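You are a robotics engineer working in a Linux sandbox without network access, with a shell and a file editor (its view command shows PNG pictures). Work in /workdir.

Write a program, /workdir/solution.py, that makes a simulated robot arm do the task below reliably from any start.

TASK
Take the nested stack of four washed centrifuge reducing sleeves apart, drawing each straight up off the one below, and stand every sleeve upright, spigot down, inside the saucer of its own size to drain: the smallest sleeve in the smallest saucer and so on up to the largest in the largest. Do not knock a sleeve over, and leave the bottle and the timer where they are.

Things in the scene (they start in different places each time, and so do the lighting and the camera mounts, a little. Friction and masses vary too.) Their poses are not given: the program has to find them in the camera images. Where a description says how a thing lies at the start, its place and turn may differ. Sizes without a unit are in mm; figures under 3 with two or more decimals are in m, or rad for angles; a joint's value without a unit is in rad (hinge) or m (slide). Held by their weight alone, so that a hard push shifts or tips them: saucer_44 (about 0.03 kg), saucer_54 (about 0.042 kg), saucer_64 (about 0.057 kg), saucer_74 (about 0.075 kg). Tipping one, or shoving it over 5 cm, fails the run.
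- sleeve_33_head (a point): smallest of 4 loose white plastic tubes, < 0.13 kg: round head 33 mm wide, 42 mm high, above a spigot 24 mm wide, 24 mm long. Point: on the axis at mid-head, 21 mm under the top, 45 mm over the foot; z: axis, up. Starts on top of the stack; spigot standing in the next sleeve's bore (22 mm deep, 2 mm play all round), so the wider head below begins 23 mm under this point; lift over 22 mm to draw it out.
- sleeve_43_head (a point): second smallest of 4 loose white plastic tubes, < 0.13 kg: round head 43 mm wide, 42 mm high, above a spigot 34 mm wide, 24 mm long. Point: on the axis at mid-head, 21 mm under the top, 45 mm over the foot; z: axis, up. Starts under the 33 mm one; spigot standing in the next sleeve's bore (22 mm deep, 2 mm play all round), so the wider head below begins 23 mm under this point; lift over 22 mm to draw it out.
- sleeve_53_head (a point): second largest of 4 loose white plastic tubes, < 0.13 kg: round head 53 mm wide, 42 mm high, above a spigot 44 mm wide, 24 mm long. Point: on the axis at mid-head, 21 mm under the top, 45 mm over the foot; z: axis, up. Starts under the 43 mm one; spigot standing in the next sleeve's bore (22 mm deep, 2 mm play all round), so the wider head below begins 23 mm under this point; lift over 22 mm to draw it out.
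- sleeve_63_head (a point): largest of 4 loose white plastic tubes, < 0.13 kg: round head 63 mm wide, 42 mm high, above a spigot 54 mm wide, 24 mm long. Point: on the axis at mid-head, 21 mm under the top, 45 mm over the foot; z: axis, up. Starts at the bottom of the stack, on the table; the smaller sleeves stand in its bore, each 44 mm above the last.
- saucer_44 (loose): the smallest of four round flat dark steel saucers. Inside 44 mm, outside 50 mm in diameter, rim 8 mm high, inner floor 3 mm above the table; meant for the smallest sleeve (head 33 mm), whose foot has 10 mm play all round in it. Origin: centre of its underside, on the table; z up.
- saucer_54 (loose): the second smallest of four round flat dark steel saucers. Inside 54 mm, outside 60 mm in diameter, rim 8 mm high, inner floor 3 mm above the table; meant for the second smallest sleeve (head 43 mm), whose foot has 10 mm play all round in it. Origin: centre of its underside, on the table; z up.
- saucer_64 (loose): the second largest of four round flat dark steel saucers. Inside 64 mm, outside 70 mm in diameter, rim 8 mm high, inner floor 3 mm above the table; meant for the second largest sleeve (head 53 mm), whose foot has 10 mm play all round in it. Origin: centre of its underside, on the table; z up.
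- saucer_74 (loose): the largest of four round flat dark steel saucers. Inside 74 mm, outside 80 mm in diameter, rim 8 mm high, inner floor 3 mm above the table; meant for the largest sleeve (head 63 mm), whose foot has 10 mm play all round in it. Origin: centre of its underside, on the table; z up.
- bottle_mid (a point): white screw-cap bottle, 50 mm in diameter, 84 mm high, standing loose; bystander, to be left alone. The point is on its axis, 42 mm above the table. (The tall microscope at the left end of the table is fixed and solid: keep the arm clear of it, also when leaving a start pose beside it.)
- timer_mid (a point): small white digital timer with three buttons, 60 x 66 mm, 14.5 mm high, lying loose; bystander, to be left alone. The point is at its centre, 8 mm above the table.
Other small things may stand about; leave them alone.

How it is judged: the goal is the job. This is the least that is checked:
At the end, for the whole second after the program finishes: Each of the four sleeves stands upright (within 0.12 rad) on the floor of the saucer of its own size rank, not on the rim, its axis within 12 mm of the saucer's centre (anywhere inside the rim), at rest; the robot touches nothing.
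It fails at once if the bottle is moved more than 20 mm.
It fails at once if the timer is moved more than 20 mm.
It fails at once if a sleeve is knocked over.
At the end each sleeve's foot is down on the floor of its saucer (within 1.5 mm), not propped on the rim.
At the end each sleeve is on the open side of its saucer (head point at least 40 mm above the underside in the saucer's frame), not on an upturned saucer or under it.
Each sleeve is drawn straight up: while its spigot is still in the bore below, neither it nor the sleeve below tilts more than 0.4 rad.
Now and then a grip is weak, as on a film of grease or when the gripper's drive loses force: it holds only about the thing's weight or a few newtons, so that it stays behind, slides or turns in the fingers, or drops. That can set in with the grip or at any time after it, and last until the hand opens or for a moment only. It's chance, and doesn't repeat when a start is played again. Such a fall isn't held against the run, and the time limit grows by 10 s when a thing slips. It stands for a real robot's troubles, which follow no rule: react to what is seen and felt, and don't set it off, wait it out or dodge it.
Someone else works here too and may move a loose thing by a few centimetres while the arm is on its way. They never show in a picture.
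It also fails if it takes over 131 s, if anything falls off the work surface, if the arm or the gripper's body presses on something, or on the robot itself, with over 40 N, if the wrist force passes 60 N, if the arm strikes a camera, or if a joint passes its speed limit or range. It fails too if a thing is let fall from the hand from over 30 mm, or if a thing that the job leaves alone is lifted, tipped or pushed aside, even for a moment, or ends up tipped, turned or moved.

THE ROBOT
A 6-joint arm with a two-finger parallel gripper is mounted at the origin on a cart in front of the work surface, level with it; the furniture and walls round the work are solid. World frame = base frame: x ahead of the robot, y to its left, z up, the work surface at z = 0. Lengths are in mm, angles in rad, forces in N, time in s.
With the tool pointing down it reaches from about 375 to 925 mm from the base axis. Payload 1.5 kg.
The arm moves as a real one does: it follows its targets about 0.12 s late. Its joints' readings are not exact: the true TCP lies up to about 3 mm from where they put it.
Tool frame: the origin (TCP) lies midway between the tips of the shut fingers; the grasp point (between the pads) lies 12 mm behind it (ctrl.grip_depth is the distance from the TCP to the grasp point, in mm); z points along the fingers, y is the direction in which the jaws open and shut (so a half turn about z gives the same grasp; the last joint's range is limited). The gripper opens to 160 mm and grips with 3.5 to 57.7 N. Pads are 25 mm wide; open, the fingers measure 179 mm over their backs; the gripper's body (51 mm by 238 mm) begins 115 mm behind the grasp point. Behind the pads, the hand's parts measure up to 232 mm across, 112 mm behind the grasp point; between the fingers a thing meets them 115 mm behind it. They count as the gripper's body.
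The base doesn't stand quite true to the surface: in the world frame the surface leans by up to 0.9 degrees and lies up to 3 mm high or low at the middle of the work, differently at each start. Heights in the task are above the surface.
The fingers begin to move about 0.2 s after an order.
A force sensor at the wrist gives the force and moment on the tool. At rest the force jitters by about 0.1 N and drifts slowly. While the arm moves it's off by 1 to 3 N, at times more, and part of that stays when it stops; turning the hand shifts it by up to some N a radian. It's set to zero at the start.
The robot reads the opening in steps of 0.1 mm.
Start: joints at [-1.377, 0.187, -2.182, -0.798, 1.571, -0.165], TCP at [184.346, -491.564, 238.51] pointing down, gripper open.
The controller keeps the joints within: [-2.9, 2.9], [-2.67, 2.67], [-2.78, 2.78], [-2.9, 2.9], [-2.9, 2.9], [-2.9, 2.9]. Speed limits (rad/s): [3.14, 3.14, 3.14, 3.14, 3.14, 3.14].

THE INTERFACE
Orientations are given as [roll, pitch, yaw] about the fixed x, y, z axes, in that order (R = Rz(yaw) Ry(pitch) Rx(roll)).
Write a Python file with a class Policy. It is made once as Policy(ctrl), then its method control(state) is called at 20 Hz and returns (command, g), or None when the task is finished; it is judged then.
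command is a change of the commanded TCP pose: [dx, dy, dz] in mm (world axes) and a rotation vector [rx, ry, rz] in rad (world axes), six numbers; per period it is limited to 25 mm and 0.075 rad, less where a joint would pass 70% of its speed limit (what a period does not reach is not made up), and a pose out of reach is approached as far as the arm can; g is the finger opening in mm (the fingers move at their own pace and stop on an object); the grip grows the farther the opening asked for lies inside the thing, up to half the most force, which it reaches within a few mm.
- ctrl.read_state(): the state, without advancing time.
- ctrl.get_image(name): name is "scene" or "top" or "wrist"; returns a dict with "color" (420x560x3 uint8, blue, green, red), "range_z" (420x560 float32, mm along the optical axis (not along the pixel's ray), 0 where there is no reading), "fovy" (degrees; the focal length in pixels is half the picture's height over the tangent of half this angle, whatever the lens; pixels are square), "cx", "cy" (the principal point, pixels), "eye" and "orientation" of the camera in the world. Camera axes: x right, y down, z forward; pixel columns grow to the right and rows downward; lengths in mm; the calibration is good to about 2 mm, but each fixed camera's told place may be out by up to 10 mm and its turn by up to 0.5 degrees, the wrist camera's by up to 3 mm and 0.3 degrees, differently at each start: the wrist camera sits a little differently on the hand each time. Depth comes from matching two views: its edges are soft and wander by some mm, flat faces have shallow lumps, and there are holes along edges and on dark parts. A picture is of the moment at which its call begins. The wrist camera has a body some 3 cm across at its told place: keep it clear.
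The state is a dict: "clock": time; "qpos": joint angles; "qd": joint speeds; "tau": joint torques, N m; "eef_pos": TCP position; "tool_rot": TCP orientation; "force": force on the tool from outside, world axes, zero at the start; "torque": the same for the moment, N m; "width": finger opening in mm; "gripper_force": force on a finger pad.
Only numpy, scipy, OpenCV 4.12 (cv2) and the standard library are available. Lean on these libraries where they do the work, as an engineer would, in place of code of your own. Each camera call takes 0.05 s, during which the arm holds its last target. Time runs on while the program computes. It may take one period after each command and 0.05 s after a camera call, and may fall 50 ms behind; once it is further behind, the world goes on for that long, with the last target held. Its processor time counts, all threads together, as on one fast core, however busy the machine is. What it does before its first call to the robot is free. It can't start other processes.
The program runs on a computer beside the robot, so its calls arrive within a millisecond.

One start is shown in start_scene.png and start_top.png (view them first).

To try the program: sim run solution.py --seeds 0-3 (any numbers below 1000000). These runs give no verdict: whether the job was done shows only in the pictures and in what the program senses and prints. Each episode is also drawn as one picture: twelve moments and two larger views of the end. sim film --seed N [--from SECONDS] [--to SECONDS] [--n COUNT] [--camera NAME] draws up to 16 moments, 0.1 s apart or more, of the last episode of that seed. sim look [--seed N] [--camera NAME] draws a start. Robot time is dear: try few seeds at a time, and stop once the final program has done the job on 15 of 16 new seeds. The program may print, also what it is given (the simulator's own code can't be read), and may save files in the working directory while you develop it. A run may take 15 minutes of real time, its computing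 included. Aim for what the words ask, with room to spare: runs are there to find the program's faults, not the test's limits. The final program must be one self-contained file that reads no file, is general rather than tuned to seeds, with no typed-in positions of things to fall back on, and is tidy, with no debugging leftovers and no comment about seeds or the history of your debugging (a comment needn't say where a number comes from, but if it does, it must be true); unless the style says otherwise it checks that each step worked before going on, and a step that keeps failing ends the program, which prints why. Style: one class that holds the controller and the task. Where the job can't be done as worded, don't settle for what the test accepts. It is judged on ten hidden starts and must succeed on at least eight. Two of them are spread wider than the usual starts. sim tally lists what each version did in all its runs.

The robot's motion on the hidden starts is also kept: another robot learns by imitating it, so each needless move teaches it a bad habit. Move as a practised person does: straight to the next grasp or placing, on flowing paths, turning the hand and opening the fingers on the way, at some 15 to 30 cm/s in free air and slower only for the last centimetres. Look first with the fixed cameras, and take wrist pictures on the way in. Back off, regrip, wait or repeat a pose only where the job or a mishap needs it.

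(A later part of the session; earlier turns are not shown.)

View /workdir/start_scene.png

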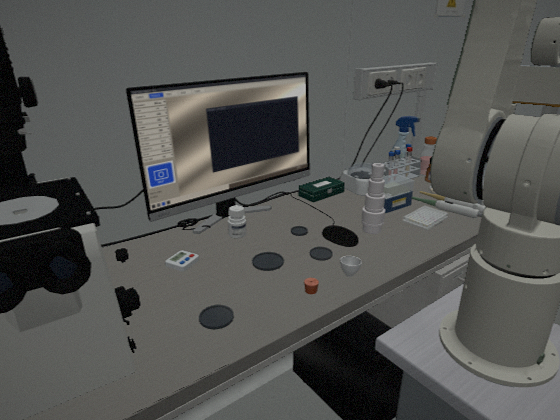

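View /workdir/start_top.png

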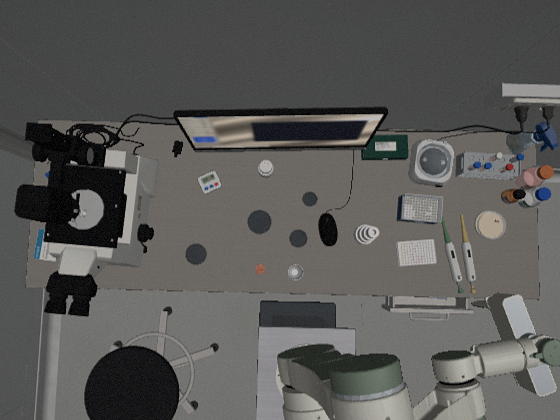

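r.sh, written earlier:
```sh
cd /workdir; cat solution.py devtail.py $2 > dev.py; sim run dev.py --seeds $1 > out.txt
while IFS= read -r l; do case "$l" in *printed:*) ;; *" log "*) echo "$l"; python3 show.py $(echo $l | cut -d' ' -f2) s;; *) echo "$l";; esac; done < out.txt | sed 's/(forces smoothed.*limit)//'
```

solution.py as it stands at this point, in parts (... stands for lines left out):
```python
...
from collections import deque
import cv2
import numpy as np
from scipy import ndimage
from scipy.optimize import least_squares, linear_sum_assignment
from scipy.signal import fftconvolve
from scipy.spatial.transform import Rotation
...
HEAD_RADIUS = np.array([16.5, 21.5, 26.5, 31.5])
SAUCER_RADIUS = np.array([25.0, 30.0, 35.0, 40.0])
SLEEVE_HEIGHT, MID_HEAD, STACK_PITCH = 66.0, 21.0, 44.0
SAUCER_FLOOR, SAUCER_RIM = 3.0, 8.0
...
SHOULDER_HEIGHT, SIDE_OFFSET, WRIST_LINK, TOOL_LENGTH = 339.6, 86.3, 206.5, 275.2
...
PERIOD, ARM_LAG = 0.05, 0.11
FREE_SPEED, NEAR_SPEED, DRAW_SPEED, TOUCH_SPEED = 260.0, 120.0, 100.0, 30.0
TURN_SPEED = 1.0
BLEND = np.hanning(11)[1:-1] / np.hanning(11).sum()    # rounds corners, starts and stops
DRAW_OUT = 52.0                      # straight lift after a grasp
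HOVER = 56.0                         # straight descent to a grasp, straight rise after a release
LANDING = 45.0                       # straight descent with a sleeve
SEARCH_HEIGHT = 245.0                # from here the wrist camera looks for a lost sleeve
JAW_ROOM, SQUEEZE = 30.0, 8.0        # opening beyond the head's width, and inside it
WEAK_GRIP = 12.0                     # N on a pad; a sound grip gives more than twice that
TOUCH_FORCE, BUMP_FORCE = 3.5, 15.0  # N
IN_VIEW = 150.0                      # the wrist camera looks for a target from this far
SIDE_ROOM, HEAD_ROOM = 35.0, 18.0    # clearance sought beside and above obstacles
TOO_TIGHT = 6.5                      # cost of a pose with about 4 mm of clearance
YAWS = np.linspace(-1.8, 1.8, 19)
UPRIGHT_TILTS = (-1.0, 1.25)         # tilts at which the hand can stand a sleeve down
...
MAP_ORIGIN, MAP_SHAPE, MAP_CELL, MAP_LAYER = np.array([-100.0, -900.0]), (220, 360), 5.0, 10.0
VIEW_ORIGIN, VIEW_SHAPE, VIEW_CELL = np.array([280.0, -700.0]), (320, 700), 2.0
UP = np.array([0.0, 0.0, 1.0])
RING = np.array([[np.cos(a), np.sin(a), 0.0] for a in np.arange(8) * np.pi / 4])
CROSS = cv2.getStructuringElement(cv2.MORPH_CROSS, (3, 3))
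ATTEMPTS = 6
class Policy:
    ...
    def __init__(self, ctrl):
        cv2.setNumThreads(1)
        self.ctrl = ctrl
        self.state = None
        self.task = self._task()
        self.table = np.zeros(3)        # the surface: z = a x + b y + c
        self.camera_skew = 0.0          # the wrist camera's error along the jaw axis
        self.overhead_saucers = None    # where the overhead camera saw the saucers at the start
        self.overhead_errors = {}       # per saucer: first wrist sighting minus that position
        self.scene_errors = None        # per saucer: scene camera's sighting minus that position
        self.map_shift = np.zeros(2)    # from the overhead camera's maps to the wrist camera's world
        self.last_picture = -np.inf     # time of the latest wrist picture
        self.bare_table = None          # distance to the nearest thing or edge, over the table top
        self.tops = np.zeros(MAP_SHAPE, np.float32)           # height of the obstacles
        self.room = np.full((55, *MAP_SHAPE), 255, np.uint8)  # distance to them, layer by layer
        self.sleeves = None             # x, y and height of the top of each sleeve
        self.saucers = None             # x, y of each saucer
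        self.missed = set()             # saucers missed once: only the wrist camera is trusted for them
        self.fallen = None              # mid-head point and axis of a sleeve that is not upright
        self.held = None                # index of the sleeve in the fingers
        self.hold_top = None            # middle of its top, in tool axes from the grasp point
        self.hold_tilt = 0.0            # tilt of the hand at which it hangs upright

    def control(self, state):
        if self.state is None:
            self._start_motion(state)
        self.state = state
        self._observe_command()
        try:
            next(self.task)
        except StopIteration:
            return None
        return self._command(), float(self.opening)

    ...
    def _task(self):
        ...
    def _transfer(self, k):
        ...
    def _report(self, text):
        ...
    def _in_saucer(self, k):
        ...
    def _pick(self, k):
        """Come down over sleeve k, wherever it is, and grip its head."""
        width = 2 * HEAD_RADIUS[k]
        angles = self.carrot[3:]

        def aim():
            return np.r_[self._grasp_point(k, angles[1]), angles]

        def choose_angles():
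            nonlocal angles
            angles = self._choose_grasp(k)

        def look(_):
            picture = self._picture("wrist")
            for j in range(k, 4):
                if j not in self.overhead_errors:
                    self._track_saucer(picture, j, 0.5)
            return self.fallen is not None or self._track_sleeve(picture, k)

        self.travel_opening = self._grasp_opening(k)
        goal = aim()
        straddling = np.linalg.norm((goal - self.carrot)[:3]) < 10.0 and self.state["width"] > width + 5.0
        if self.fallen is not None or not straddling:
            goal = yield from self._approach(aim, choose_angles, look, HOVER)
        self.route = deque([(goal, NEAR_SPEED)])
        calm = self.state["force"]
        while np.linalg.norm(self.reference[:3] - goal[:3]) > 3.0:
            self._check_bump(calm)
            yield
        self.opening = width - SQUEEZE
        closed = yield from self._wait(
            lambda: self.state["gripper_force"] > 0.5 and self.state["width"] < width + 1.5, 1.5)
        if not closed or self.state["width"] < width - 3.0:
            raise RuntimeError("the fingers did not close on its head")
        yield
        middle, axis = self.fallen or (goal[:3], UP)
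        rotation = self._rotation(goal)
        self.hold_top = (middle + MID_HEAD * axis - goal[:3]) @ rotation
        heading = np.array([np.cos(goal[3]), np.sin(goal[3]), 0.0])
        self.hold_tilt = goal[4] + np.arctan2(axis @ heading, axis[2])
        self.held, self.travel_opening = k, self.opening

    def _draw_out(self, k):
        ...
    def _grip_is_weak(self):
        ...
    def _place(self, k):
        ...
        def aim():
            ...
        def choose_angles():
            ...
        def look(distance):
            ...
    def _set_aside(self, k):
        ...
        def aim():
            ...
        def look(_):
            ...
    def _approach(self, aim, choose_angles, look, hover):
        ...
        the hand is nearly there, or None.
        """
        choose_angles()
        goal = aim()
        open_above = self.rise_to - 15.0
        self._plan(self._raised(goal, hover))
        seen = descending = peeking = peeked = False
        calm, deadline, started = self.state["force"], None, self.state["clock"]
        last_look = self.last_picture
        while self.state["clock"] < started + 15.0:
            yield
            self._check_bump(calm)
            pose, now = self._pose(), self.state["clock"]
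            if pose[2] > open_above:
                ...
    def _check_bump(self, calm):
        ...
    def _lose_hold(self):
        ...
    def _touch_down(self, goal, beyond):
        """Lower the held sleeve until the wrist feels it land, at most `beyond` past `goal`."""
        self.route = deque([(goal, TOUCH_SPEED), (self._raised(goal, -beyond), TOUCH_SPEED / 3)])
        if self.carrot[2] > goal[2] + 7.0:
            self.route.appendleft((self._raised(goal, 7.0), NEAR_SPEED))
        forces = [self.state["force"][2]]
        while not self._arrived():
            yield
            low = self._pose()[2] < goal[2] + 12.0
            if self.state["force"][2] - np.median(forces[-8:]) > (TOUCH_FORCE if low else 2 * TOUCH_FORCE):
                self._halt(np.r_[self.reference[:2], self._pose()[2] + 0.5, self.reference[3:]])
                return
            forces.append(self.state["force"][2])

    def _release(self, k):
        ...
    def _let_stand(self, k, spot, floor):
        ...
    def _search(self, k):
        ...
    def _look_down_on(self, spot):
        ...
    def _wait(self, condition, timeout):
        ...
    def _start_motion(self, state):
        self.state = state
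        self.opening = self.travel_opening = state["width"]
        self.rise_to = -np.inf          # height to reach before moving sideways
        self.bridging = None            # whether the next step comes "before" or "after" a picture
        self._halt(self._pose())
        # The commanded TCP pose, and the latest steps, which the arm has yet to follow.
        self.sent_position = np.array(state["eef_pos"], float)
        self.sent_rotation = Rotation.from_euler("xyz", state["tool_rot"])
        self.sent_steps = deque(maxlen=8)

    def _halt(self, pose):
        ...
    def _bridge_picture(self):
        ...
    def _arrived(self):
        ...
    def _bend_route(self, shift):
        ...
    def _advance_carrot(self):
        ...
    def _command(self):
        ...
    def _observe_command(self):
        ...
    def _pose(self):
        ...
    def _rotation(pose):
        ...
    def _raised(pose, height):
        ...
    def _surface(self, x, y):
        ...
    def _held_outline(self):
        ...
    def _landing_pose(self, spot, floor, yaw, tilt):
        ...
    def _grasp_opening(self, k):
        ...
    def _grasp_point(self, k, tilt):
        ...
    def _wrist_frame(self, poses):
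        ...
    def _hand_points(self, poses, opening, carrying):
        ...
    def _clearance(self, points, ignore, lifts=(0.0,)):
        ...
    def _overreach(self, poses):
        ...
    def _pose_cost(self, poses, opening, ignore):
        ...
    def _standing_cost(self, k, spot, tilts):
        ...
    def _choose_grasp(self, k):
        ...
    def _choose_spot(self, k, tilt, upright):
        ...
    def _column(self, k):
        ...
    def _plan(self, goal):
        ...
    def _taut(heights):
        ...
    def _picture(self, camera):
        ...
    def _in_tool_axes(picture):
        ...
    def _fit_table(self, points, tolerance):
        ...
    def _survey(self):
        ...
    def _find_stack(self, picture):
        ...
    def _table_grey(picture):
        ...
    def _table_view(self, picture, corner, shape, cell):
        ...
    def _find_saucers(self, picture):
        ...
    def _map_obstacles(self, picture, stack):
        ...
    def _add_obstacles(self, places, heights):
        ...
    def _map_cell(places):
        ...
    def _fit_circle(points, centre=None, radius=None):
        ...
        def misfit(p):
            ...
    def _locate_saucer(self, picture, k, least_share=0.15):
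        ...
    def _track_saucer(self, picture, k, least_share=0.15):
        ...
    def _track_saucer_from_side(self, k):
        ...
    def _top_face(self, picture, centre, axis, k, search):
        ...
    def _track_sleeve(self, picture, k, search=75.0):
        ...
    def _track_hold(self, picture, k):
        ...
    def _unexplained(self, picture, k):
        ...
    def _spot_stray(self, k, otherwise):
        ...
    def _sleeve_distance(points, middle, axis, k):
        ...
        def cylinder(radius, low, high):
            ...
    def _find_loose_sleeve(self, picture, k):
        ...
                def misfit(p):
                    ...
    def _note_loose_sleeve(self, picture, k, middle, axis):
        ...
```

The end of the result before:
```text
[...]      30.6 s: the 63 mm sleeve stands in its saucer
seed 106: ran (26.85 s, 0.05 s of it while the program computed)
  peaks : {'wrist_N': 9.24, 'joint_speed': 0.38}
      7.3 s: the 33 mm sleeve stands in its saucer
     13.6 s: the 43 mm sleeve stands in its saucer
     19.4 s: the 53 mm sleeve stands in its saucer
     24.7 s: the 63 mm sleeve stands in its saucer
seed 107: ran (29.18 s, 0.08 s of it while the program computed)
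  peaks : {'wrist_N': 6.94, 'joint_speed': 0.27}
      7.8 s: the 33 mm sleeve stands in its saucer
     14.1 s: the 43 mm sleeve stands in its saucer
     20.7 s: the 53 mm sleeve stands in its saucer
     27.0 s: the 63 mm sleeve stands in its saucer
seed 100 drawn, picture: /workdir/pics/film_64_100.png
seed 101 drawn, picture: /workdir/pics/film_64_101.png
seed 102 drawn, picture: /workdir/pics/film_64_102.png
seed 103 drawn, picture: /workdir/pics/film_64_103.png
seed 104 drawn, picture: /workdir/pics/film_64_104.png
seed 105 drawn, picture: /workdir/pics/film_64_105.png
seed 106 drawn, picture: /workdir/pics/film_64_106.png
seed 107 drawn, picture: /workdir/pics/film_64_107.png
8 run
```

```bash
cd /workdir; bash r.sh 105; k=$(grep -o 'log [0-9_]*' out.txt | cut -c5-); python3 show.py $k e 25.4 29 | cut -c1-150; python3 show.py $k l 26 27.4 | cut -c1-140
```

```bash
cd /workdir; cat > ff.py <<'E'
import pickle,glob,numpy as np
for f in ['3858_1137','3886_1439','4175_1229','3696_1264','3485_1064','3662_1037']:
    log,ev,_=pickle.load(open('logs/%s.pkl'%f,'rb'));out=[]
    for i in range(9,len(log)-1):
        if log[i][4] is not None and log[i][2]>log[i-1][2]+20 and log[i][0]['eef_pos'][2]<60:
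            z=np.array([l[0]['eef_pos'][2] for l in log[i-22:i+1]]);F=np.array([l[0]['force'][2] for l in log[i-30:i+1]])
            d=np.array([F[j]-np.median(F[j-8:j]) for j in range(8,31)]);m=z>z[-1]+2.5;a=np.argmax(np.where(m,d,-9))
            out.append((round(d[a],1).item(),round(z[a]-z[-1],1).item()))
    print(f,out)
E
python3 ff.py
```

```text
seed 105: ran (32.87 s, 0.07 s of it while the program computed)
  peaks : {'wrist_N': 10.12, 'joint_speed': 0.36}; upsets: ['saucer_44 was moved 29 mm at 7.3 s']
      9.1 s: the 33 mm sleeve stands in its saucer
     15.7 s: the 43 mm sleeve stands in its saucer
     21.8 s: the 53 mm sleeve stands in its saucer
     27.1 s: the 63 mm sleeve: it touched down above the saucer's floor
     30.7 s: the 63 mm sleeve stands in its saucer
    log 3974_1422 skew 2.7
  grasps [array([-0.4,  0.3]), array([-0.2,  0.3]), array([0. , 0.3]), array([0.2, 0.3])]
  unseen 8.12 10 _track_saucer 0 [ 484.63 -141.08] [ 486.48 -143.16   75.45   -1.      0.3 ]
  8.12 11 _track_saucer_from_side 0 False [ 484.63 -141.08] [ 486.48 -143.16   75.45   -1.      0.3 ]
  placed 0 [0.28 0.08] 68.6;  unseen 14.68 19 _track_saucer 1 [475.99 196.15] [481.53 196.82  87.53  -0.2    0.3 ]
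  14.68 20 _track_saucer_from_side 1 True [475.99 196.15] [481.53 196.82  87.53  -0.2    0.3 ]
  placed 1 [0.76 0.13] 68.5;  unseen 20.62 28 _track_saucer 2 [381.64 396.54] [387.88 401.62  95.5    0.4    0.3 ]
  20.62 29 _track_saucer_from_side 2 True [381.64 396.54] [387.88 401.62  95.5    0.4    0.3 ]
  placed 2 [0.37 0.56] 68.5;  unseen 26.52 36 _track_saucer 3 [540.91  67.85] [559.11  96.28  98.09   0.2    0.3 ]
  26.52 37 _track_saucer_from_side 3 True [540.91  67.85] [559.11  96.28  98.09   0.2    0.3 ]
  unseen 26.93 38 _track_saucer 3 [540.91  67.85] [542.74  68.78  79.58   0.2    0.3 ]
  26.93 39 _track_saucer_from_side 3 True [540.91  67.85] [542.74  68.78  79.58   0.2    0.3 ]
  unseen 27.52 41 _track_saucer 3 [540.91  67.85] [541.3   68.28  70.35   0.2    0.3 ]
  unseen 27.68 42 _track_saucer 3 [540.91  67.85] [542.34  68.38  85.6    0.2    0.3 ]
  unseen 27.82 43 _track_saucer 3 [540.91  67.85] [542.83  68.34  96.94   0.2    0.31]
  unseen 27.98 44 _track_saucer 3 [540.91  67.85] [541.38  68.25  96.28   0.2    0.3 ]
  unseen 28.12 45 _track_saucer 3 [540.91  67.85] [541.11  68.21  95.79   0.2    0.3 ]
  unseen 28.27 46 _track_saucer 3 [540.91  67.85] [541.09  68.2   95.68   0.2    0.3 ]
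  unseen 28.43 47 _track_saucer 3 [540.91  67.85] [541.09  68.17  95.68   0.2    0.3 ]
  unseen 29.62 50 _track_saucer 3 [540.87  70.25] [541.12  69.9   83.37   0.2    0.3 ]
  placed 3 [0.   0.31] 68.5;
  weak [] [] 0 maxcpu [0.08 0.08 0.08]
seed 105 drawn, picture: /workdir/pics/film_65_105.png
1 run
26.12 35 track_hold 3 None (array([  5.28,  -0.  , -20.29]), np.float64(0.3)) [602.46 181.7   97.76   0.2    0.3 ]
26.12 35 track_saucer 3 True [540.91  67.85] [602.46 181.7   97.76   0.2    0.3 ]
26.52 36 track_hold 3 None (array([  5.33,   0.  , -20.26]), np.float64(0.3)) [559.11  96.28  98.09   0.2    0.3 ]
26.52 36 track_saucer 3 False [540.91  67.85] [559.11  96.28  98.09   0.2    0.3 ]
26.52 37 track_saucer_from_side 3 True [540.91  67.85] [559.11  96.28  98.09   0.2    0.3 ]
26.93 38 track_hold 3 None (array([  5.32,  -0.  , -20.3 ]), np.float64(0.3)) [542.74  68.78  79.58   0.2    0.3 ]
26.93 38 track_saucer 3 False [540.91  67.85] [542.74  68.78  79.58   0.2    0.3 ]
26.93 39 track_saucer_from_side 3 True [540.91  67.85] [542.74  68.78  79.58   0.2    0.3 ]
27.12 40 track_hold 3 None (array([  5.27,  -0.  , -20.31]), np.float64(0.3)) [541.11  68.76  63.02   0.2    0.3 ]
27.52 41 track_hold 3 None (array([  5.38,  -0.  , -20.27]), np.float64(0.3)) [541.3   68.28  70.35   0.2    0.3 ]
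27.52 41 track_saucer 3 False [540.91  67.85] [541.3   68.28  70.35   0.2    0.3 ]
27.68 42 track_hold 3 None (array([  5.21,  -0.  , -20.31]), np.float64(0.3)) [542.34  68.38  85.6    0.2    0.3 ]
27.68 42 track_saucer 3 False [540.91  67.85] [542.34  68.38  85.6    0.2    0.3 ]
27.82 43 track_hold 3 None (array([  5.29,  -0.  , -20.32]), np.float64(0.3)) [542.83  68.34  96.94   0.2    0.31]
27.82 43 track_saucer 3 False [540.91  67.85] [542.83  68.34  96.94   0.2    0.31]
27.98 44 track_hold 3 None (array([  5.21,   0.  , -20.35]), np.float64(0.3)) [541.38  68.25  96.28   0.2    0.3 ]
27.98 44 track_saucer 3 False [540.91  67.85] [541.38  68.25  96.28   0.2    0.3 ]
28.12 45 track_hold 3 None (array([  5.43,  -0.  , -20.25]), np.float64(0.3)) [541.11  68.21  95.79   0.2    0.3 ]
28.12 45 track_saucer 3 False [540.91  67.85] [541.11  68.21  95.79   0.2    0.3 ]
28.27 46 track_hold 3 None (array([  5.22,  -0.  , -20.3 ]), np.float64(0.3)) [541.09  68.2   95.68   0.2    0.3 ]
28.27 46 track_saucer 3 False [540.91  67.85] [541.09  68.2   95.68   0.2    0.3 ]
28.43 47 track_hold 3 None (array([  5.34,  -0.  , -20.31]), np.float64(0.3)) [541.09  68.17  95.68   0.2    0.3 ]
28.43 47 track_saucer 3 False [540.91  67.85] [541.09  68.17  95.68   0.2    0.3 ]
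28.82 48 track_hold 3 None (array([  5.34,  -0.  , -20.26]), np.float64(0.3)) [526.09  64.94 112.38   0.2    0.3 ]
28.82 48 track_saucer 3 True [540.14  70.  ] [526.09  64.94 112.38   0.2    0.3 ]
26.02 [617.49 205.53  86.84] [594.42 168.13  97.08   0.2    0.3 ] 55.0 62.3 28.8 [-1.14  0.25 -1.39] 0.002 3
26.07 [611.64 193.93  86.78] [588.46 156.66  96.96   0.2    0.3 ] 55.0 62.3 28.8 [-0.78  0.36 -1.34] 0.001 3
26.12 [605.8  182.37  86.77] [576.82 134.27  96.72   0.2    0.3 ] 55.0 62.3 28.8 [-1.06  0.66 -1.8 ] 0.047 3
26.23 [593.14 156.33  86.21] [571.26 123.61  96.61   0.2    0.3 ] 55.0 62.3 28.9 [-3.85 -5.55 -1.63] 0.001 3
26.27 [588.48 148.55  85.93] [565.95 113.49  96.52   0.2    0.3 ] 55.0 62.3 28.8 [ 0.54  0.35 -2.51] 0.001 3
26.32 [583.14 139.43  87.05] [560.94 103.98  96.45   0.2    0.3 ] 55.0 62.3 28.8 [-1.42  2.05 -0.57] 0.001 3
26.38 [577.82 125.88  86.83] [556.28  95.17  96.38   0.2    0.3 ] 55.0 62.3 28.9 [ 0.17 -3.09 -2.05] 0.001 3
26.43 [571.82 115.39  86.46] [552.08  87.26  96.22   0.2    0.3 ] 55.0 62.3 28.8 [-1.65 -1.43 -2.81] 0.002 3
26.48 [566.95 106.46  86.96] [548.51  80.56  95.65   0.2    0.3 ] 55.0 62.3 28.8 [-0.75  0.07 -1.49] 0.001 3
26.52 [562.48  96.93  87.11] [543.77  71.68  91.89   0.2    0.3 ] 55.0 62.3 28.9 [-0.78 -2.14 -0.95] 0.067 3
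26.68 [551.41  76.29  84.84] [542.6   69.49  88.27   0.2    0.3 ] 55.0 62.3 28.9 [-2.12 -3.24 -2.85] 0.001 3
26.73 [551.28  77.2   85.35] [542.04  68.45  83.58   0.2    0.3 ] 55.0 62.3 28.8 [-0.89  1.96 -0.81] 0.002 3
26.77 [550.85  74.27  84.22] [541.84  68.09  78.19   0.2    0.3 ] 55.0 62.3 28.8 [-0.19 -0.49  0.84] 0.001 3
26.82 [548.87  70.67  79.7 ] [541.8   68.03  72.71   0.2    0.3 ] 55.0 62.3 28.9 [-0.78 -2.42 -0.57] 0.001 3
26.88 [547.19  69.94  74.26] [541.79  68.03  67.8    0.2    0.3 ] 55.0 62.3 28.8 [-1.18 -0.19 -1.12] 0.001 3
26.93 [546.09  69.45  68.6 ] [541.79  68.03  61.15   0.2    0.3 ] 55.0 62.3 28.8 [-1.58 -1.   -1.1 ] 0.064 3
27.07 [543.33  69.19  51.93] [541.79  68.03  59.49   0.2    0.3 ] 55.0 62.3 28.8 [-1.74 -0.86 -4.53] 0.001 3
27.12 [544.41  69.44  52.02] [541.79  68.03  63.63   0.2    0.3 ] 55.0 62.3 28.8 [-1.09 -0.67 -0.48] 0.036 3
27.23 [544.96  69.18  48.92] [541.79  68.03  64.16   0.2    0.3 ] 55.0 62.3 28.8 [-0.69 -0.57 -2.66] 0.001 3
27.27 [544.3   69.22  48.09] [541.79  68.03  65.47   0.2    0.3 ] 55.0 62.3 28.8 [-1.53 -0.35 -3.86] 0.001 3
27.32 [545.01  69.21  50.43] [541.79  68.03  67.87   0.2    0.3 ] 55.0 62.3 28.8 [-1.28 -0.32 -1.87] 0.001 3
27.38 [545.86  69.15  53.09] [541.79  68.03  71.47   0.2    0.3 ] 55.0 62.3 28.8 [-0.73 -0.68 -1.09] 0.001 3
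```

```text
3858_1137 [(4.0, 31.8), (1.8, 18.3), (2.8, 25.2), (1.5, 47.7)]
3886_1439 [(2.2, 35.8), (1.0, 22.8), (2.5, 42.5), (1.3, 23.9)]
4175_1229 [(1.0, 37.5), (1.6, 28.2), (1.6, 38.4), (1.2, 43.8)]
3696_1264 [(1.2, 42.6), (1.4, 21.5), (1.6, 32.6), (1.6, 47.1)]
3485_1064 [(2.6, 53.1), (3.5, 75.1), (1.6, 31.8), (0.8, 42.8), (2.8, 33.2)]
3662_1037 [(2.2, 67.2), (1.6, 54.1), (2.1, 39.9), (1.7, 29.0)]
```

```bash
cd /workdir; python3 - <<'E'
s=open('solution.py').read()
def rep(a,b):
    global s
    assert s.count(a)==1,a
    s=s.replace(a,b)
rep('''        forces = [self.state["force"][2]]
''','')
rep('''            low = self._pose()[2] < goal[2] + 12.0
            if self.state["force"][2] - np.median(forces[-8:]) > (TOUCH_FORCE if low else 2 * TOUCH_FORCE):
''','''            slow = self._pose()[2] < goal[2] + 7.0    # higher up, the arm's own motion shakes the reading
            if self.state["force"][2] - self._usual_force()[2] > (TOUCH_FORCE if slow else 2 * TOUCH_FORCE):
''')
rep('''                return
            forces.append(self.state["force"][2])
''','''                return

    def _usual_force(self):
        return np.median(self.forces, axis=0)
''')
rep('''        self.state = state
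        self._observe_command()
''','''        self.state = state
        self.forces.append(state["force"])
        self._observe_command()
''')
rep("        self.task = self._task()\n","        self.task = self._task()\n        self.forces = deque(maxlen=13)  # the latest wrist force readings\n")
rep('''        calm = self.state["force"]
''','''        calm = self._usual_force()
''')
rep('''calm, deadline, started = self.state["force"], None''','''calm, deadline, started = self.state["force"], None''')
open('solution.py','w').write(s)
E
grep -n "calm" solution.py
```

```text
170:        calm = self._usual_force()
172:            self._check_bump(calm)
283:        calm, deadline, started = self.state["force"], None, self.state["clock"]
287:            self._check_bump(calm)
335:    def _check_bump(self, calm):
336:        """Stop and give way if the wrist force has jumped from its `calm` value."""
337:        push = self.state["force"] - calm
```

```bash
cd /workdir; python3 - <<'E'
s=open('solution.py').read()
s=s.replace("calm = self._usual_force()",'calm = self.state["force"]').replace('''
    def _usual_force(self):
        return np.median(self.forces, axis=0)
''','').replace('''self.state["force"][2] - self._usual_force()[2] >''','''self.forces[-1] - np.median(self.forces) >''').replace('self.forces.append(state["force"])','self.forces.append(state["force"][2])').replace("the latest wrist force readings","the latest upward forces at the wrist")
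open('solution.py','w').write(s)
E
sed -n '/def _touch_down/,/def _let_stand/p' solution.py; md5sum solution.py; sim run solution.py --seeds 200-215 > fin.txt; grep -v -e printed: -e drawn fin.txt| sed 's/(forces smoothed.*limit)//'
cat > ends.py <<'E'
import re,cv2,numpy as np,sys
f=re.findall(r'picture: (\S+)',open(sys.argv[1]).read());ims=[]
for p in f:
    c=cv2.imread(p);c=cv2.resize(c[785:1005,745:1065],None,fx=1.45,fy=1.45,interpolation=cv2.INTER_CUBIC);cv2.putText(c,p.split('_')[-1],(0,15),0,.5,(0,255,255));ims.append(c)
cv2.imwrite('m.png',np.vstack([np.hstack(ims[i:i+4]) for i in range(0,len(ims),4)]))
E
python3 ends.py fin.txt
```

View /workdir/m.png

```text
    def _touch_down(self, goal, beyond):
        """Lower the held sleeve until the wrist feels it land, at most `beyond` past `goal`."""
        self.route = deque([(goal, TOUCH_SPEED), (self._raised(goal, -beyond), TOUCH_SPEED / 3)])
        if self.carrot[2] > goal[2] + 7.0:
            self.route.appendleft((self._raised(goal, 7.0), NEAR_SPEED))
        while not self._arrived():
            yield
            slow = self._pose()[2] < goal[2] + 7.0    # higher up, the arm's own motion shakes the reading
            if self.forces[-1] - np.median(self.forces) > (TOUCH_FORCE if slow else 2 * TOUCH_FORCE):
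                self._halt(np.r_[self.reference[:2], self._pose()[2] + 0.5, self.reference[3:]])
                return

    def _release(self, k):
        self.opening = self.travel_opening = 2 * HEAD_RADIUS[k] + JAW_ROOM - 6.0
        if not (yield from self._wait(lambda: self.state["width"] > 2 * HEAD_RADIUS[k] + 6.0, 1.5)):
            raise RuntimeError("the fingers did not open")
        self.held = None
        self.rise_to = self.carrot[2] + HOVER

    def _let_stand(self, k, spot, floor):
d6748c0ec5b8ffedf07f0429ee2fe037  solution.py
seed 200: ran (28.6 s, 0.15 s of it while the program computed)
  peaks : {'wrist_N': 9.22, 'joint_speed': 0.5}
      7.5 s: the 33 mm sleeve stands in its saucer
     13.7 s: the 43 mm sleeve stands in its saucer
     20.2 s: the 53 mm sleeve stands in its saucer
     26.4 s: the 63 mm sleeve stands in its saucer
seed 201: ran (29.13 s, 0.13 s of it while the program computed)
  peaks : {'wrist_N': 9.81, 'joint_speed': 0.3}
      8.2 s: the 33 mm sleeve stands in its saucer
     13.9 s: the 43 mm sleeve stands in its saucer
     20.1 s: the 53 mm sleeve stands in its saucer
     27.0 s: the 63 mm sleeve stands in its saucer
seed 202: ran (27.85 s, 0.1 s of it while the program computed)
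  peaks : {'wrist_N': 10.15, 'joint_speed': 0.34}
      7.6 s: the 33 mm sleeve stands in its saucer
     13.0 s: the 43 mm sleeve stands in its saucer
     19.0 s: the 53 mm sleeve stands in its saucer
     25.7 s: the 63 mm sleeve stands in its saucer
seed 203: ran (31.31 s, 0.16 s of it while the program computed)
  peaks : {'wrist_N': 16.12, 'joint_speed': 0.36}; upsets: ['saucer_44 was moved 23 mm at 6.7 s']
      8.4 s: the 33 mm sleeve stands in its saucer
     15.0 s: the 43 mm sleeve stands in its saucer
     22.5 s: the 53 mm sleeve stands in its saucer
     29.2 s: the 63 mm sleeve stands in its saucer
seed 204: ran (29.6 s)
  peaks : {'wrist_N': 9.41, 'joint_speed': 0.28}
      7.2 s: the 33 mm sleeve stands in its saucer
     13.2 s: the 43 mm sleeve stands in its saucer
     19.9 s: the 53 mm sleeve stands in its saucer
     27.4 s: the 63 mm sleeve stands in its saucer
seed 205: ran (27.15 s)
  peaks : {'wrist_N': 11.9, 'joint_speed': 0.42}; upsets: ['saucer_44 was moved 21 mm at 3.3 s']
      6.9 s: the 33 mm sleeve stands in its saucer
     13.2 s: the 43 mm sleeve stands in its saucer
     19.1 s: the 53 mm sleeve stands in its saucer
     25.0 s: the 63 mm sleeve stands in its saucer
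seed 206: ran (29.0 s, 0.05 s of it while the program computed)
  peaks : {'wrist_N': 13.31, 'joint_speed': 0.35}; upsets: ['saucer_44 was moved 22 mm at 6.6 s']
      8.4 s: the 33 mm sleeve stands in its saucer
     14.1 s: the 43 mm sleeve stands in its saucer
     20.4 s: the 53 mm sleeve stands in its saucer
     26.9 s: the 63 mm sleeve stands in its saucer
seed 207: ran (27.64 s, 0.09 s of it while the program computed)
  peaks : {'wrist_N': 11.94, 'joint_speed': 0.38}; upsets: ['saucer_44 was moved 16 mm at 1.5 s']
      7.2 s: the 33 mm sleeve stands in its saucer
     13.4 s: the 43 mm sleeve stands in its saucer
     19.6 s: the 53 mm sleeve stands in its saucer
     25.5 s: the 63 mm sleeve stands in its saucer
seed 208: ran (31.15 s)
  peaks : {'wrist_N': 10.21, 'joint_speed': 0.32}
      7.7 s: the 33 mm sleeve stands in its saucer
     14.9 s: the 43 mm sleeve stands in its saucer
     21.6 s: the 53 mm sleeve stands in its saucer
     29.0 s: the 63 mm sleeve stands in its saucer
seed 209: ran (27.5 s)
  peaks : {'wrist_N': 8.58, 'joint_speed': 0.38}
      7.7 s: the 33 mm sleeve stands in its saucer
     14.1 s: the 43 mm sleeve stands in its saucer
     20.3 s: the 53 mm sleeve stands in its saucer
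     25.4 s: the 63 mm sleeve stands in its saucer
seed 210: ran (32.9 s, 0.05 s of it while the program computed)
  peaks : {'wrist_N': 13.47, 'joint_speed': 0.46}; upsets: ['saucer_44 was moved 23 mm at 6.1 s']
      4.4 s: the 33 mm sleeve is not held firmly; gripping it again
      8.2 s: the 33 mm sleeve stands in its saucer
     15.1 s: the 43 mm sleeve stands in its saucer
     22.1 s: the 53 mm sleeve stands in its saucer
     26.4 s: the 63 mm sleeve is not held firmly; gripping it again
     30.8 s: the 63 mm sleeve stands in its saucer
seed 211: ran (30.38 s, 0.13 s of it while the program computed)
  peaks : {'wrist_N': 7.41, 'joint_speed': 0.27}; upsets: ['saucer_44 was moved 22 mm at 5.3 s']
      7.3 s: the 33 mm sleeve stands in its saucer
     14.9 s: the 43 mm sleeve stands in its saucer
     21.9 s: the 53 mm sleeve stands in its saucer
     28.2 s: the 63 mm sleeve stands in its saucer
seed 212: ran (29.5 s)
  peaks : {'wrist_N': 11.2, 'joint_speed': 0.35}
      8.5 s: the 33 mm sleeve stands in its saucer
     14.8 s: the 43 mm sleeve stands in its saucer
     21.1 s: the 53 mm sleeve stands in its saucer
     27.4 s: the 63 mm sleeve stands in its saucer
seed 213: ran (30.2 s)
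  peaks : {'wrist_N': 7.51, 'joint_speed': 0.36}
      7.7 s: the 33 mm sleeve stands in its saucer
     14.0 s: the 43 mm sleeve stands in its saucer
     20.6 s: the 53 mm sleeve stands in its saucer
     28.1 s: the 63 mm sleeve stands in its saucer
seed 214: ran (25.55 s)
  peaks : {'wrist_N': 9.1, 'joint_speed': 0.26}; upsets: ['saucer_44 was moved 24 mm at 5.5 s']
      7.3 s: the 33 mm sleeve stands in its saucer
     13.2 s: the 43 mm sleeve stands in its saucer
     18.6 s: the 53 mm sleeve stands in its saucer
     23.4 s: the 63 mm sleeve stands in its saucer
seed 215: ran (28.85 s)
  peaks : {'wrist_N': 7.58, 'joint_speed': 0.28}; upsets: ['saucer_44 was moved 25 mm at 6.1 s']
      8.2 s: the 33 mm sleeve stands in its saucer
     14.1 s: the 43 mm sleeve stands in its saucer
     20.4 s: the 53 mm sleeve stands in its saucer
     26.7 s: the 63 mm sleeve stands in its saucer
16 run
```

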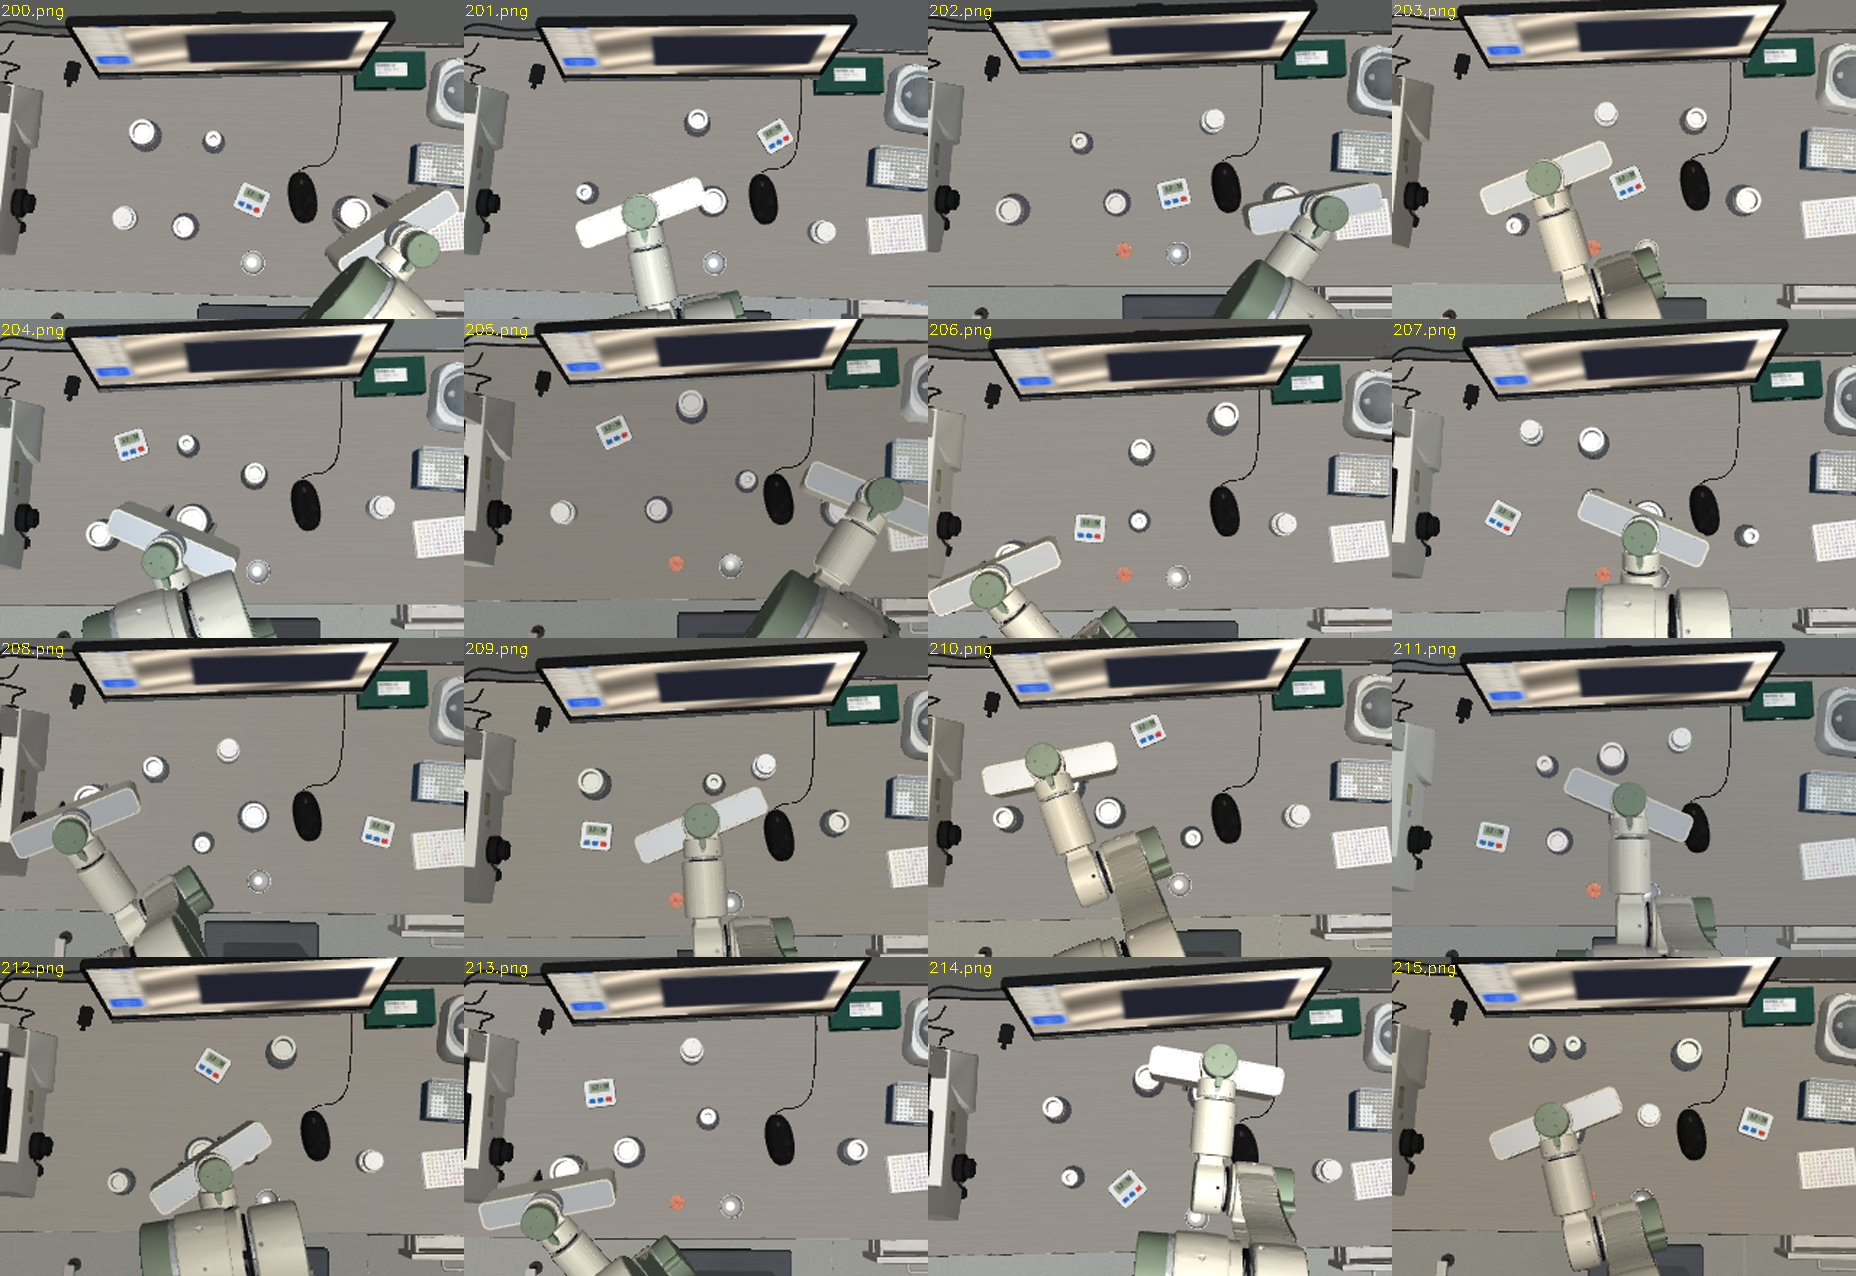

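```bash
cd /workdir; for s in $(seq 200 215); do sim look --seed $s --camera top >/dev/null; done; python3 - <<'E'
import re,cv2,numpy as np
f=re.findall(r'picture: (\S+)',open('fin.txt').read());A=[];B=[]
for p in f:
    c=cv2.imread(p);s=p.split('_')[-1][:-4];e=cv2.resize(c[675:1125,600:1200],(560,420),interpolation=cv2.INTER_AREA);b=cv2.imread('pics/look_%s.png'%s)
    g=lambda x:cv2.cvtColor(x,cv2.COLOR_BGR2GRAY).astype('f4')/np.median(cv2.cvtColor(x,cv2.COLOR_BGR2GRAY)[170:280,170:400])
    o=np.clip(cv2.merge([g(e),g(e),g(b)])*115,0,255).astype('u1')[120:300,140:420];A.append(cv2.resize(o,None,fx=1.6,fy=1.6))
    B.append(cv2.resize(c[800:1100,150:450],(224,224)))
cv2.imwrite('m.png',np.vstack([np.hstack(A[i:i+4]) for i in range(0,16,4)]+[np.hstack(B[i:i+8]) for i in (0,8)]))
E
sim tally | tail -8; md5sum solution.py; grep -n -i -e seed -e debug -e "open(" solution.py; mkdir -p dev; mv an*.py det.py dev.py devtail.py drop*.py ends.py ff.py fit.py grab.py hooks.py kin.py mont.py off.py plot.py probe.p* prof.py room.py show.py tl.py v1.py viz.py r.sh out.txt fin.txt m2.png data logs dev/; ls
```

View /workdir/m.png

```text
version 10, dev.py: 1 runs, on seeds 0; peak wrist force 20 N, highest fall 0 mm, largest shift of a thing to be left alone 0 mm
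version 11, dev.py: 2 runs, on seeds 12,14; peak wrist force 10 N, highest fall 116 mm, largest shift of a thing to be left alone 0 mm
version 12, dev.py: 1 runs, on seeds 0; peak wrist force 22 N, highest fall 0 mm, largest shift of a thing to be left alone 0 mm
version 13, dev.py: 4 runs, on seeds 16-19; peak wrist force 11 N, highest fall 0 mm, largest shift of a thing to be left alone 0 mm
version 14, dev.py: 3 runs, on seeds 17,20-21; peak wrist force 10 N, highest fall 0 mm, largest shift of a thing to be left alone 0 mm
version 15, solution.py: 8 runs, on seeds 100-107; peak wrist force 12 N, highest fall 0 mm, largest shift of a thing to be left alone 0 mm
version 16, dev.py: 1 runs, on seeds 105; peak wrist force 10 N, highest fall 0 mm, largest shift of a thing to be left alone 0 mm
version 17, solution.py as it stands: 16 runs, on seeds 200-215; peak wrist force 16 N, highest fall 0 mm, largest shift of a thing to be left alone 0 mm
d6748c0ec5b8ffedf07f0429ee2fe037  solution.py
dev
m.png
pics
solution.py
start_scene.png
start_top.png
[ WARN:0@0.057] global loadsave.cpp:275 findDecoder imread_('pics/look_200.png'): can't open/read file: check file path/integrity
Traceback (most recent call last):
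  File "<stdin>", line 6, in <module>
  File "<stdin>", line 5, in <lambda>
cv2.error: OpenCV(4.12.0) /io/opencv/modules/imgproc/src/color.cpp:199: error: (-215:Assertion failed) !_src.empty() in function 'cvtColor'
```

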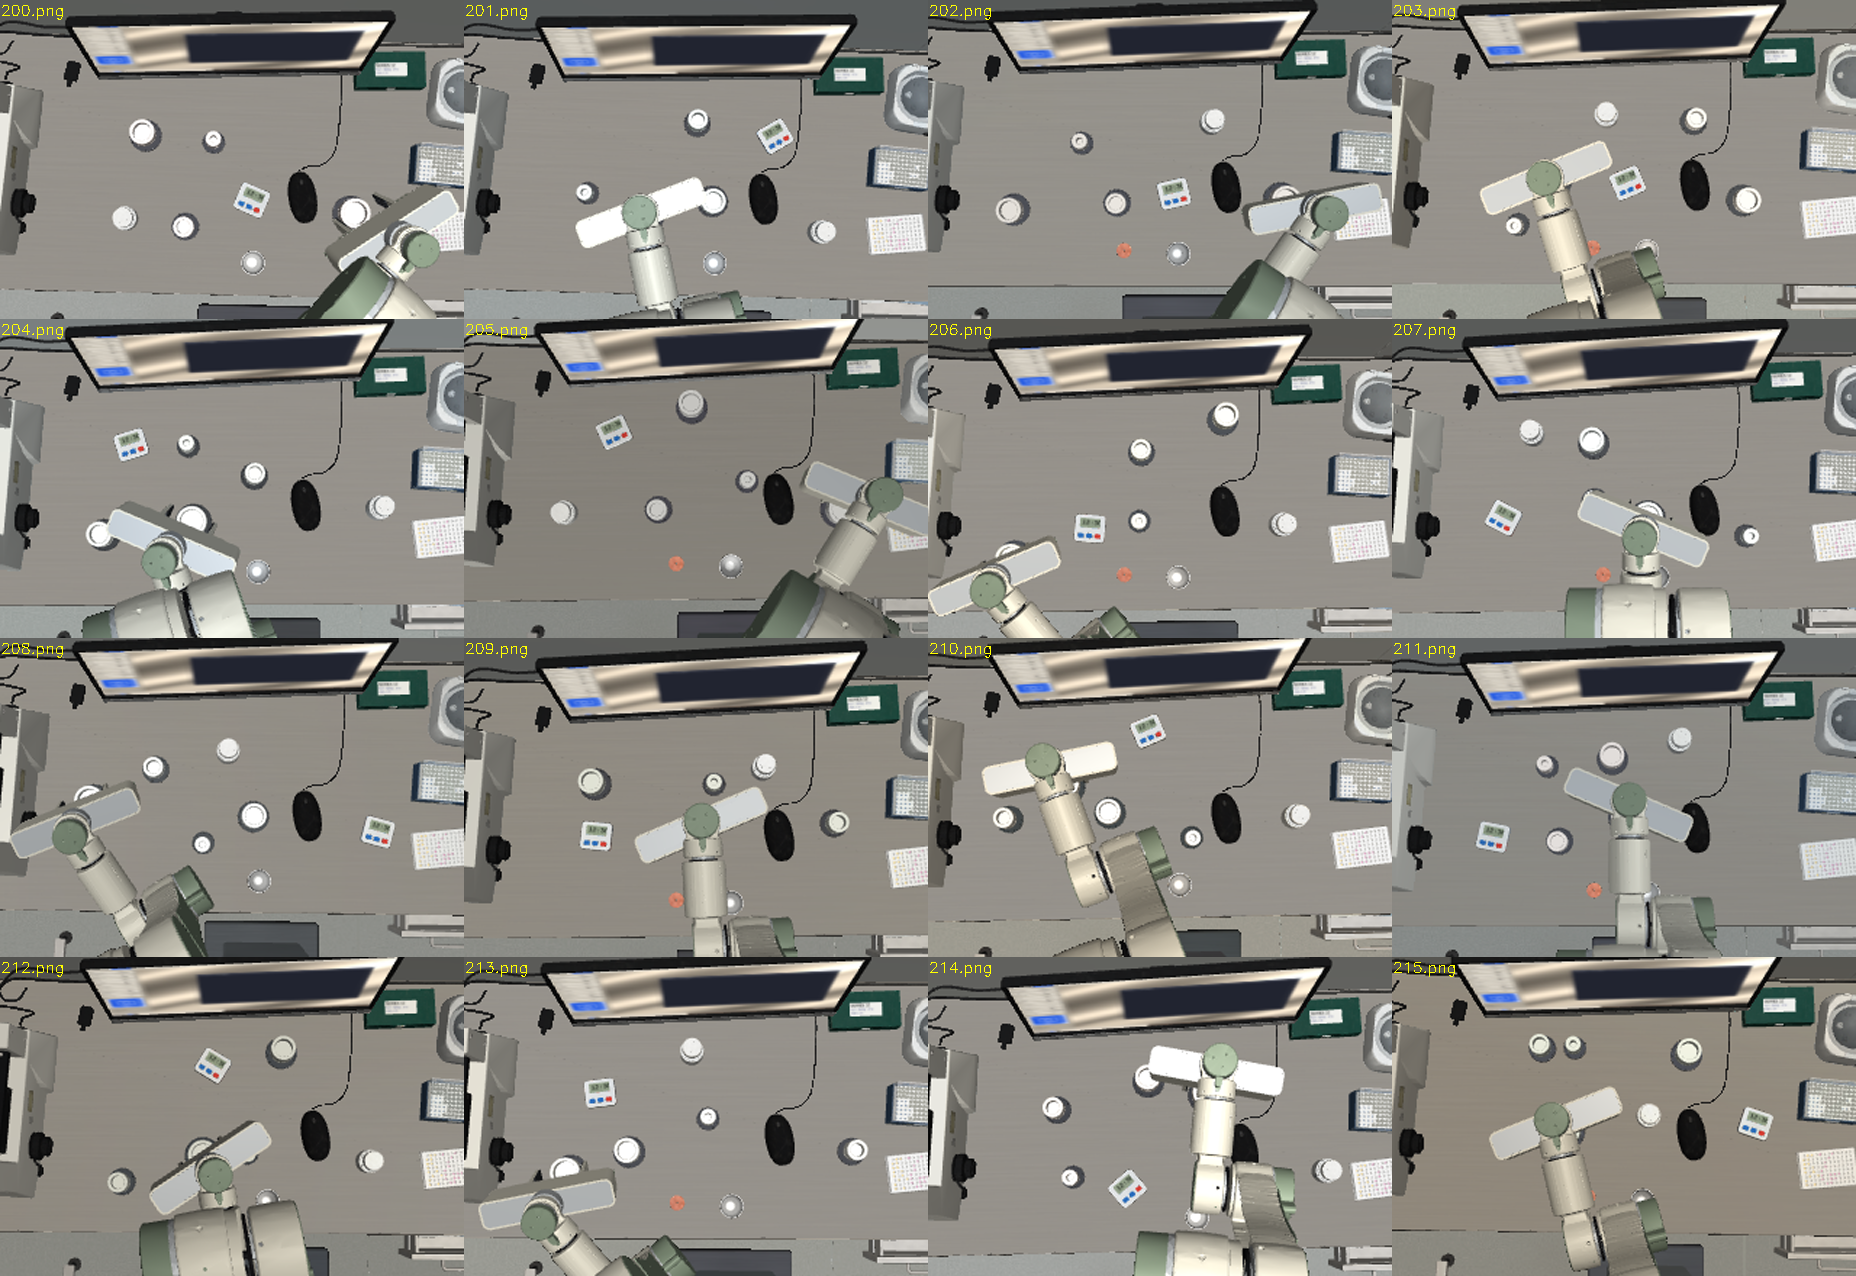

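```bash
cd /workdir; python3 - <<'E'
import re,cv2,numpy as np
B=[cv2.resize(cv2.imread(p)[800:1100,150:450],(224,224)) for p in re.findall(r'picture: (\S+)',open('dev/fin.txt').read())]
cv2.imwrite('dev/w.png',np.vstack([np.hstack(B[i:i+8]) for i in (0,8)]))
E
rm m.png; sim tally | cut -c1-220
```

View /workdir/dev/w.png

```text
versions 1-5: 24 runs
version 6, dev.py: 10 runs, on seeds 6-15; peak wrist force 10 N, highest fall 24 mm, largest shift of a thing to be left alone 0 mm
version 7, dev.py: 3 runs, on seeds 2,8,13; peak wrist force 9 N, highest fall 0 mm, largest shift of a thing to be left alone 0 mm
version 8, dev.py: 2 runs, on seeds 6-7; peak wrist force 8 N, highest fall 85 mm, largest shift of a thing to be left alone 0 mm
version 9, dev.py: 6 runs, on seeds 6,9,11-12,14-15; peak wrist force 10 N, highest fall 116 mm, largest shift of a thing to be left alone 0 mm
version 10, dev.py: 1 runs, on seeds 0; peak wrist force 20 N, highest fall 0 mm, largest shift of a thing to be left alone 0 mm
version 11, dev.py: 2 runs, on seeds 12,14; peak wrist force 10 N, highest fall 116 mm, largest shift of a thing to be left alone 0 mm
version 12, dev.py: 1 runs, on seeds 0; peak wrist force 22 N, highest fall 0 mm, largest shift of a thing to be left alone 0 mm
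version 13, dev.py: 4 runs, on seeds 16-19; peak wrist force 11 N, highest fall 0 mm, largest shift of a thing to be left alone 0 mm
version 14, dev.py: 3 runs, on seeds 17,20-21; peak wrist force 10 N, highest fall 0 mm, largest shift of a thing to be left alone 0 mm
version 15, solution.py: 8 runs, on seeds 100-107; peak wrist force 12 N, highest fall 0 mm, largest shift of a thing to be left alone 0 mm
version 16, dev.py: 1 runs, on seeds 105; peak wrist force 10 N, highest fall 0 mm, largest shift of a thing to be left alone 0 mm
version 17, solution.py as it stands: 16 runs, on seeds 200-215; peak wrist force 16 N, highest fall 0 mm, largest shift of a thing to be left alone 0 mm
```

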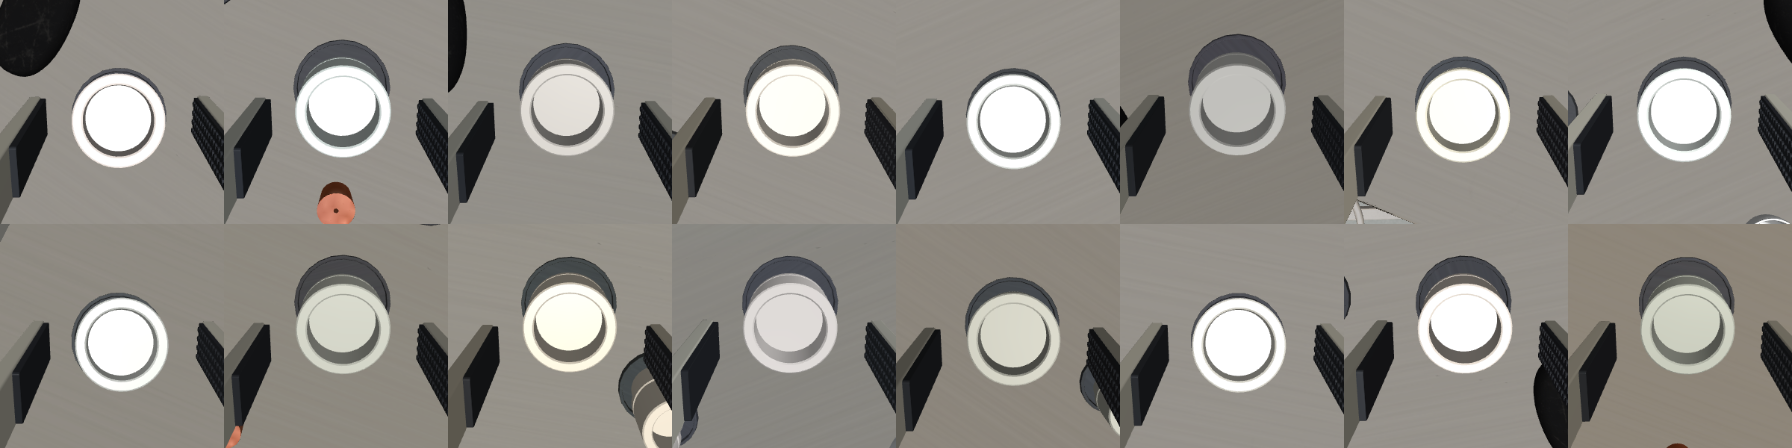

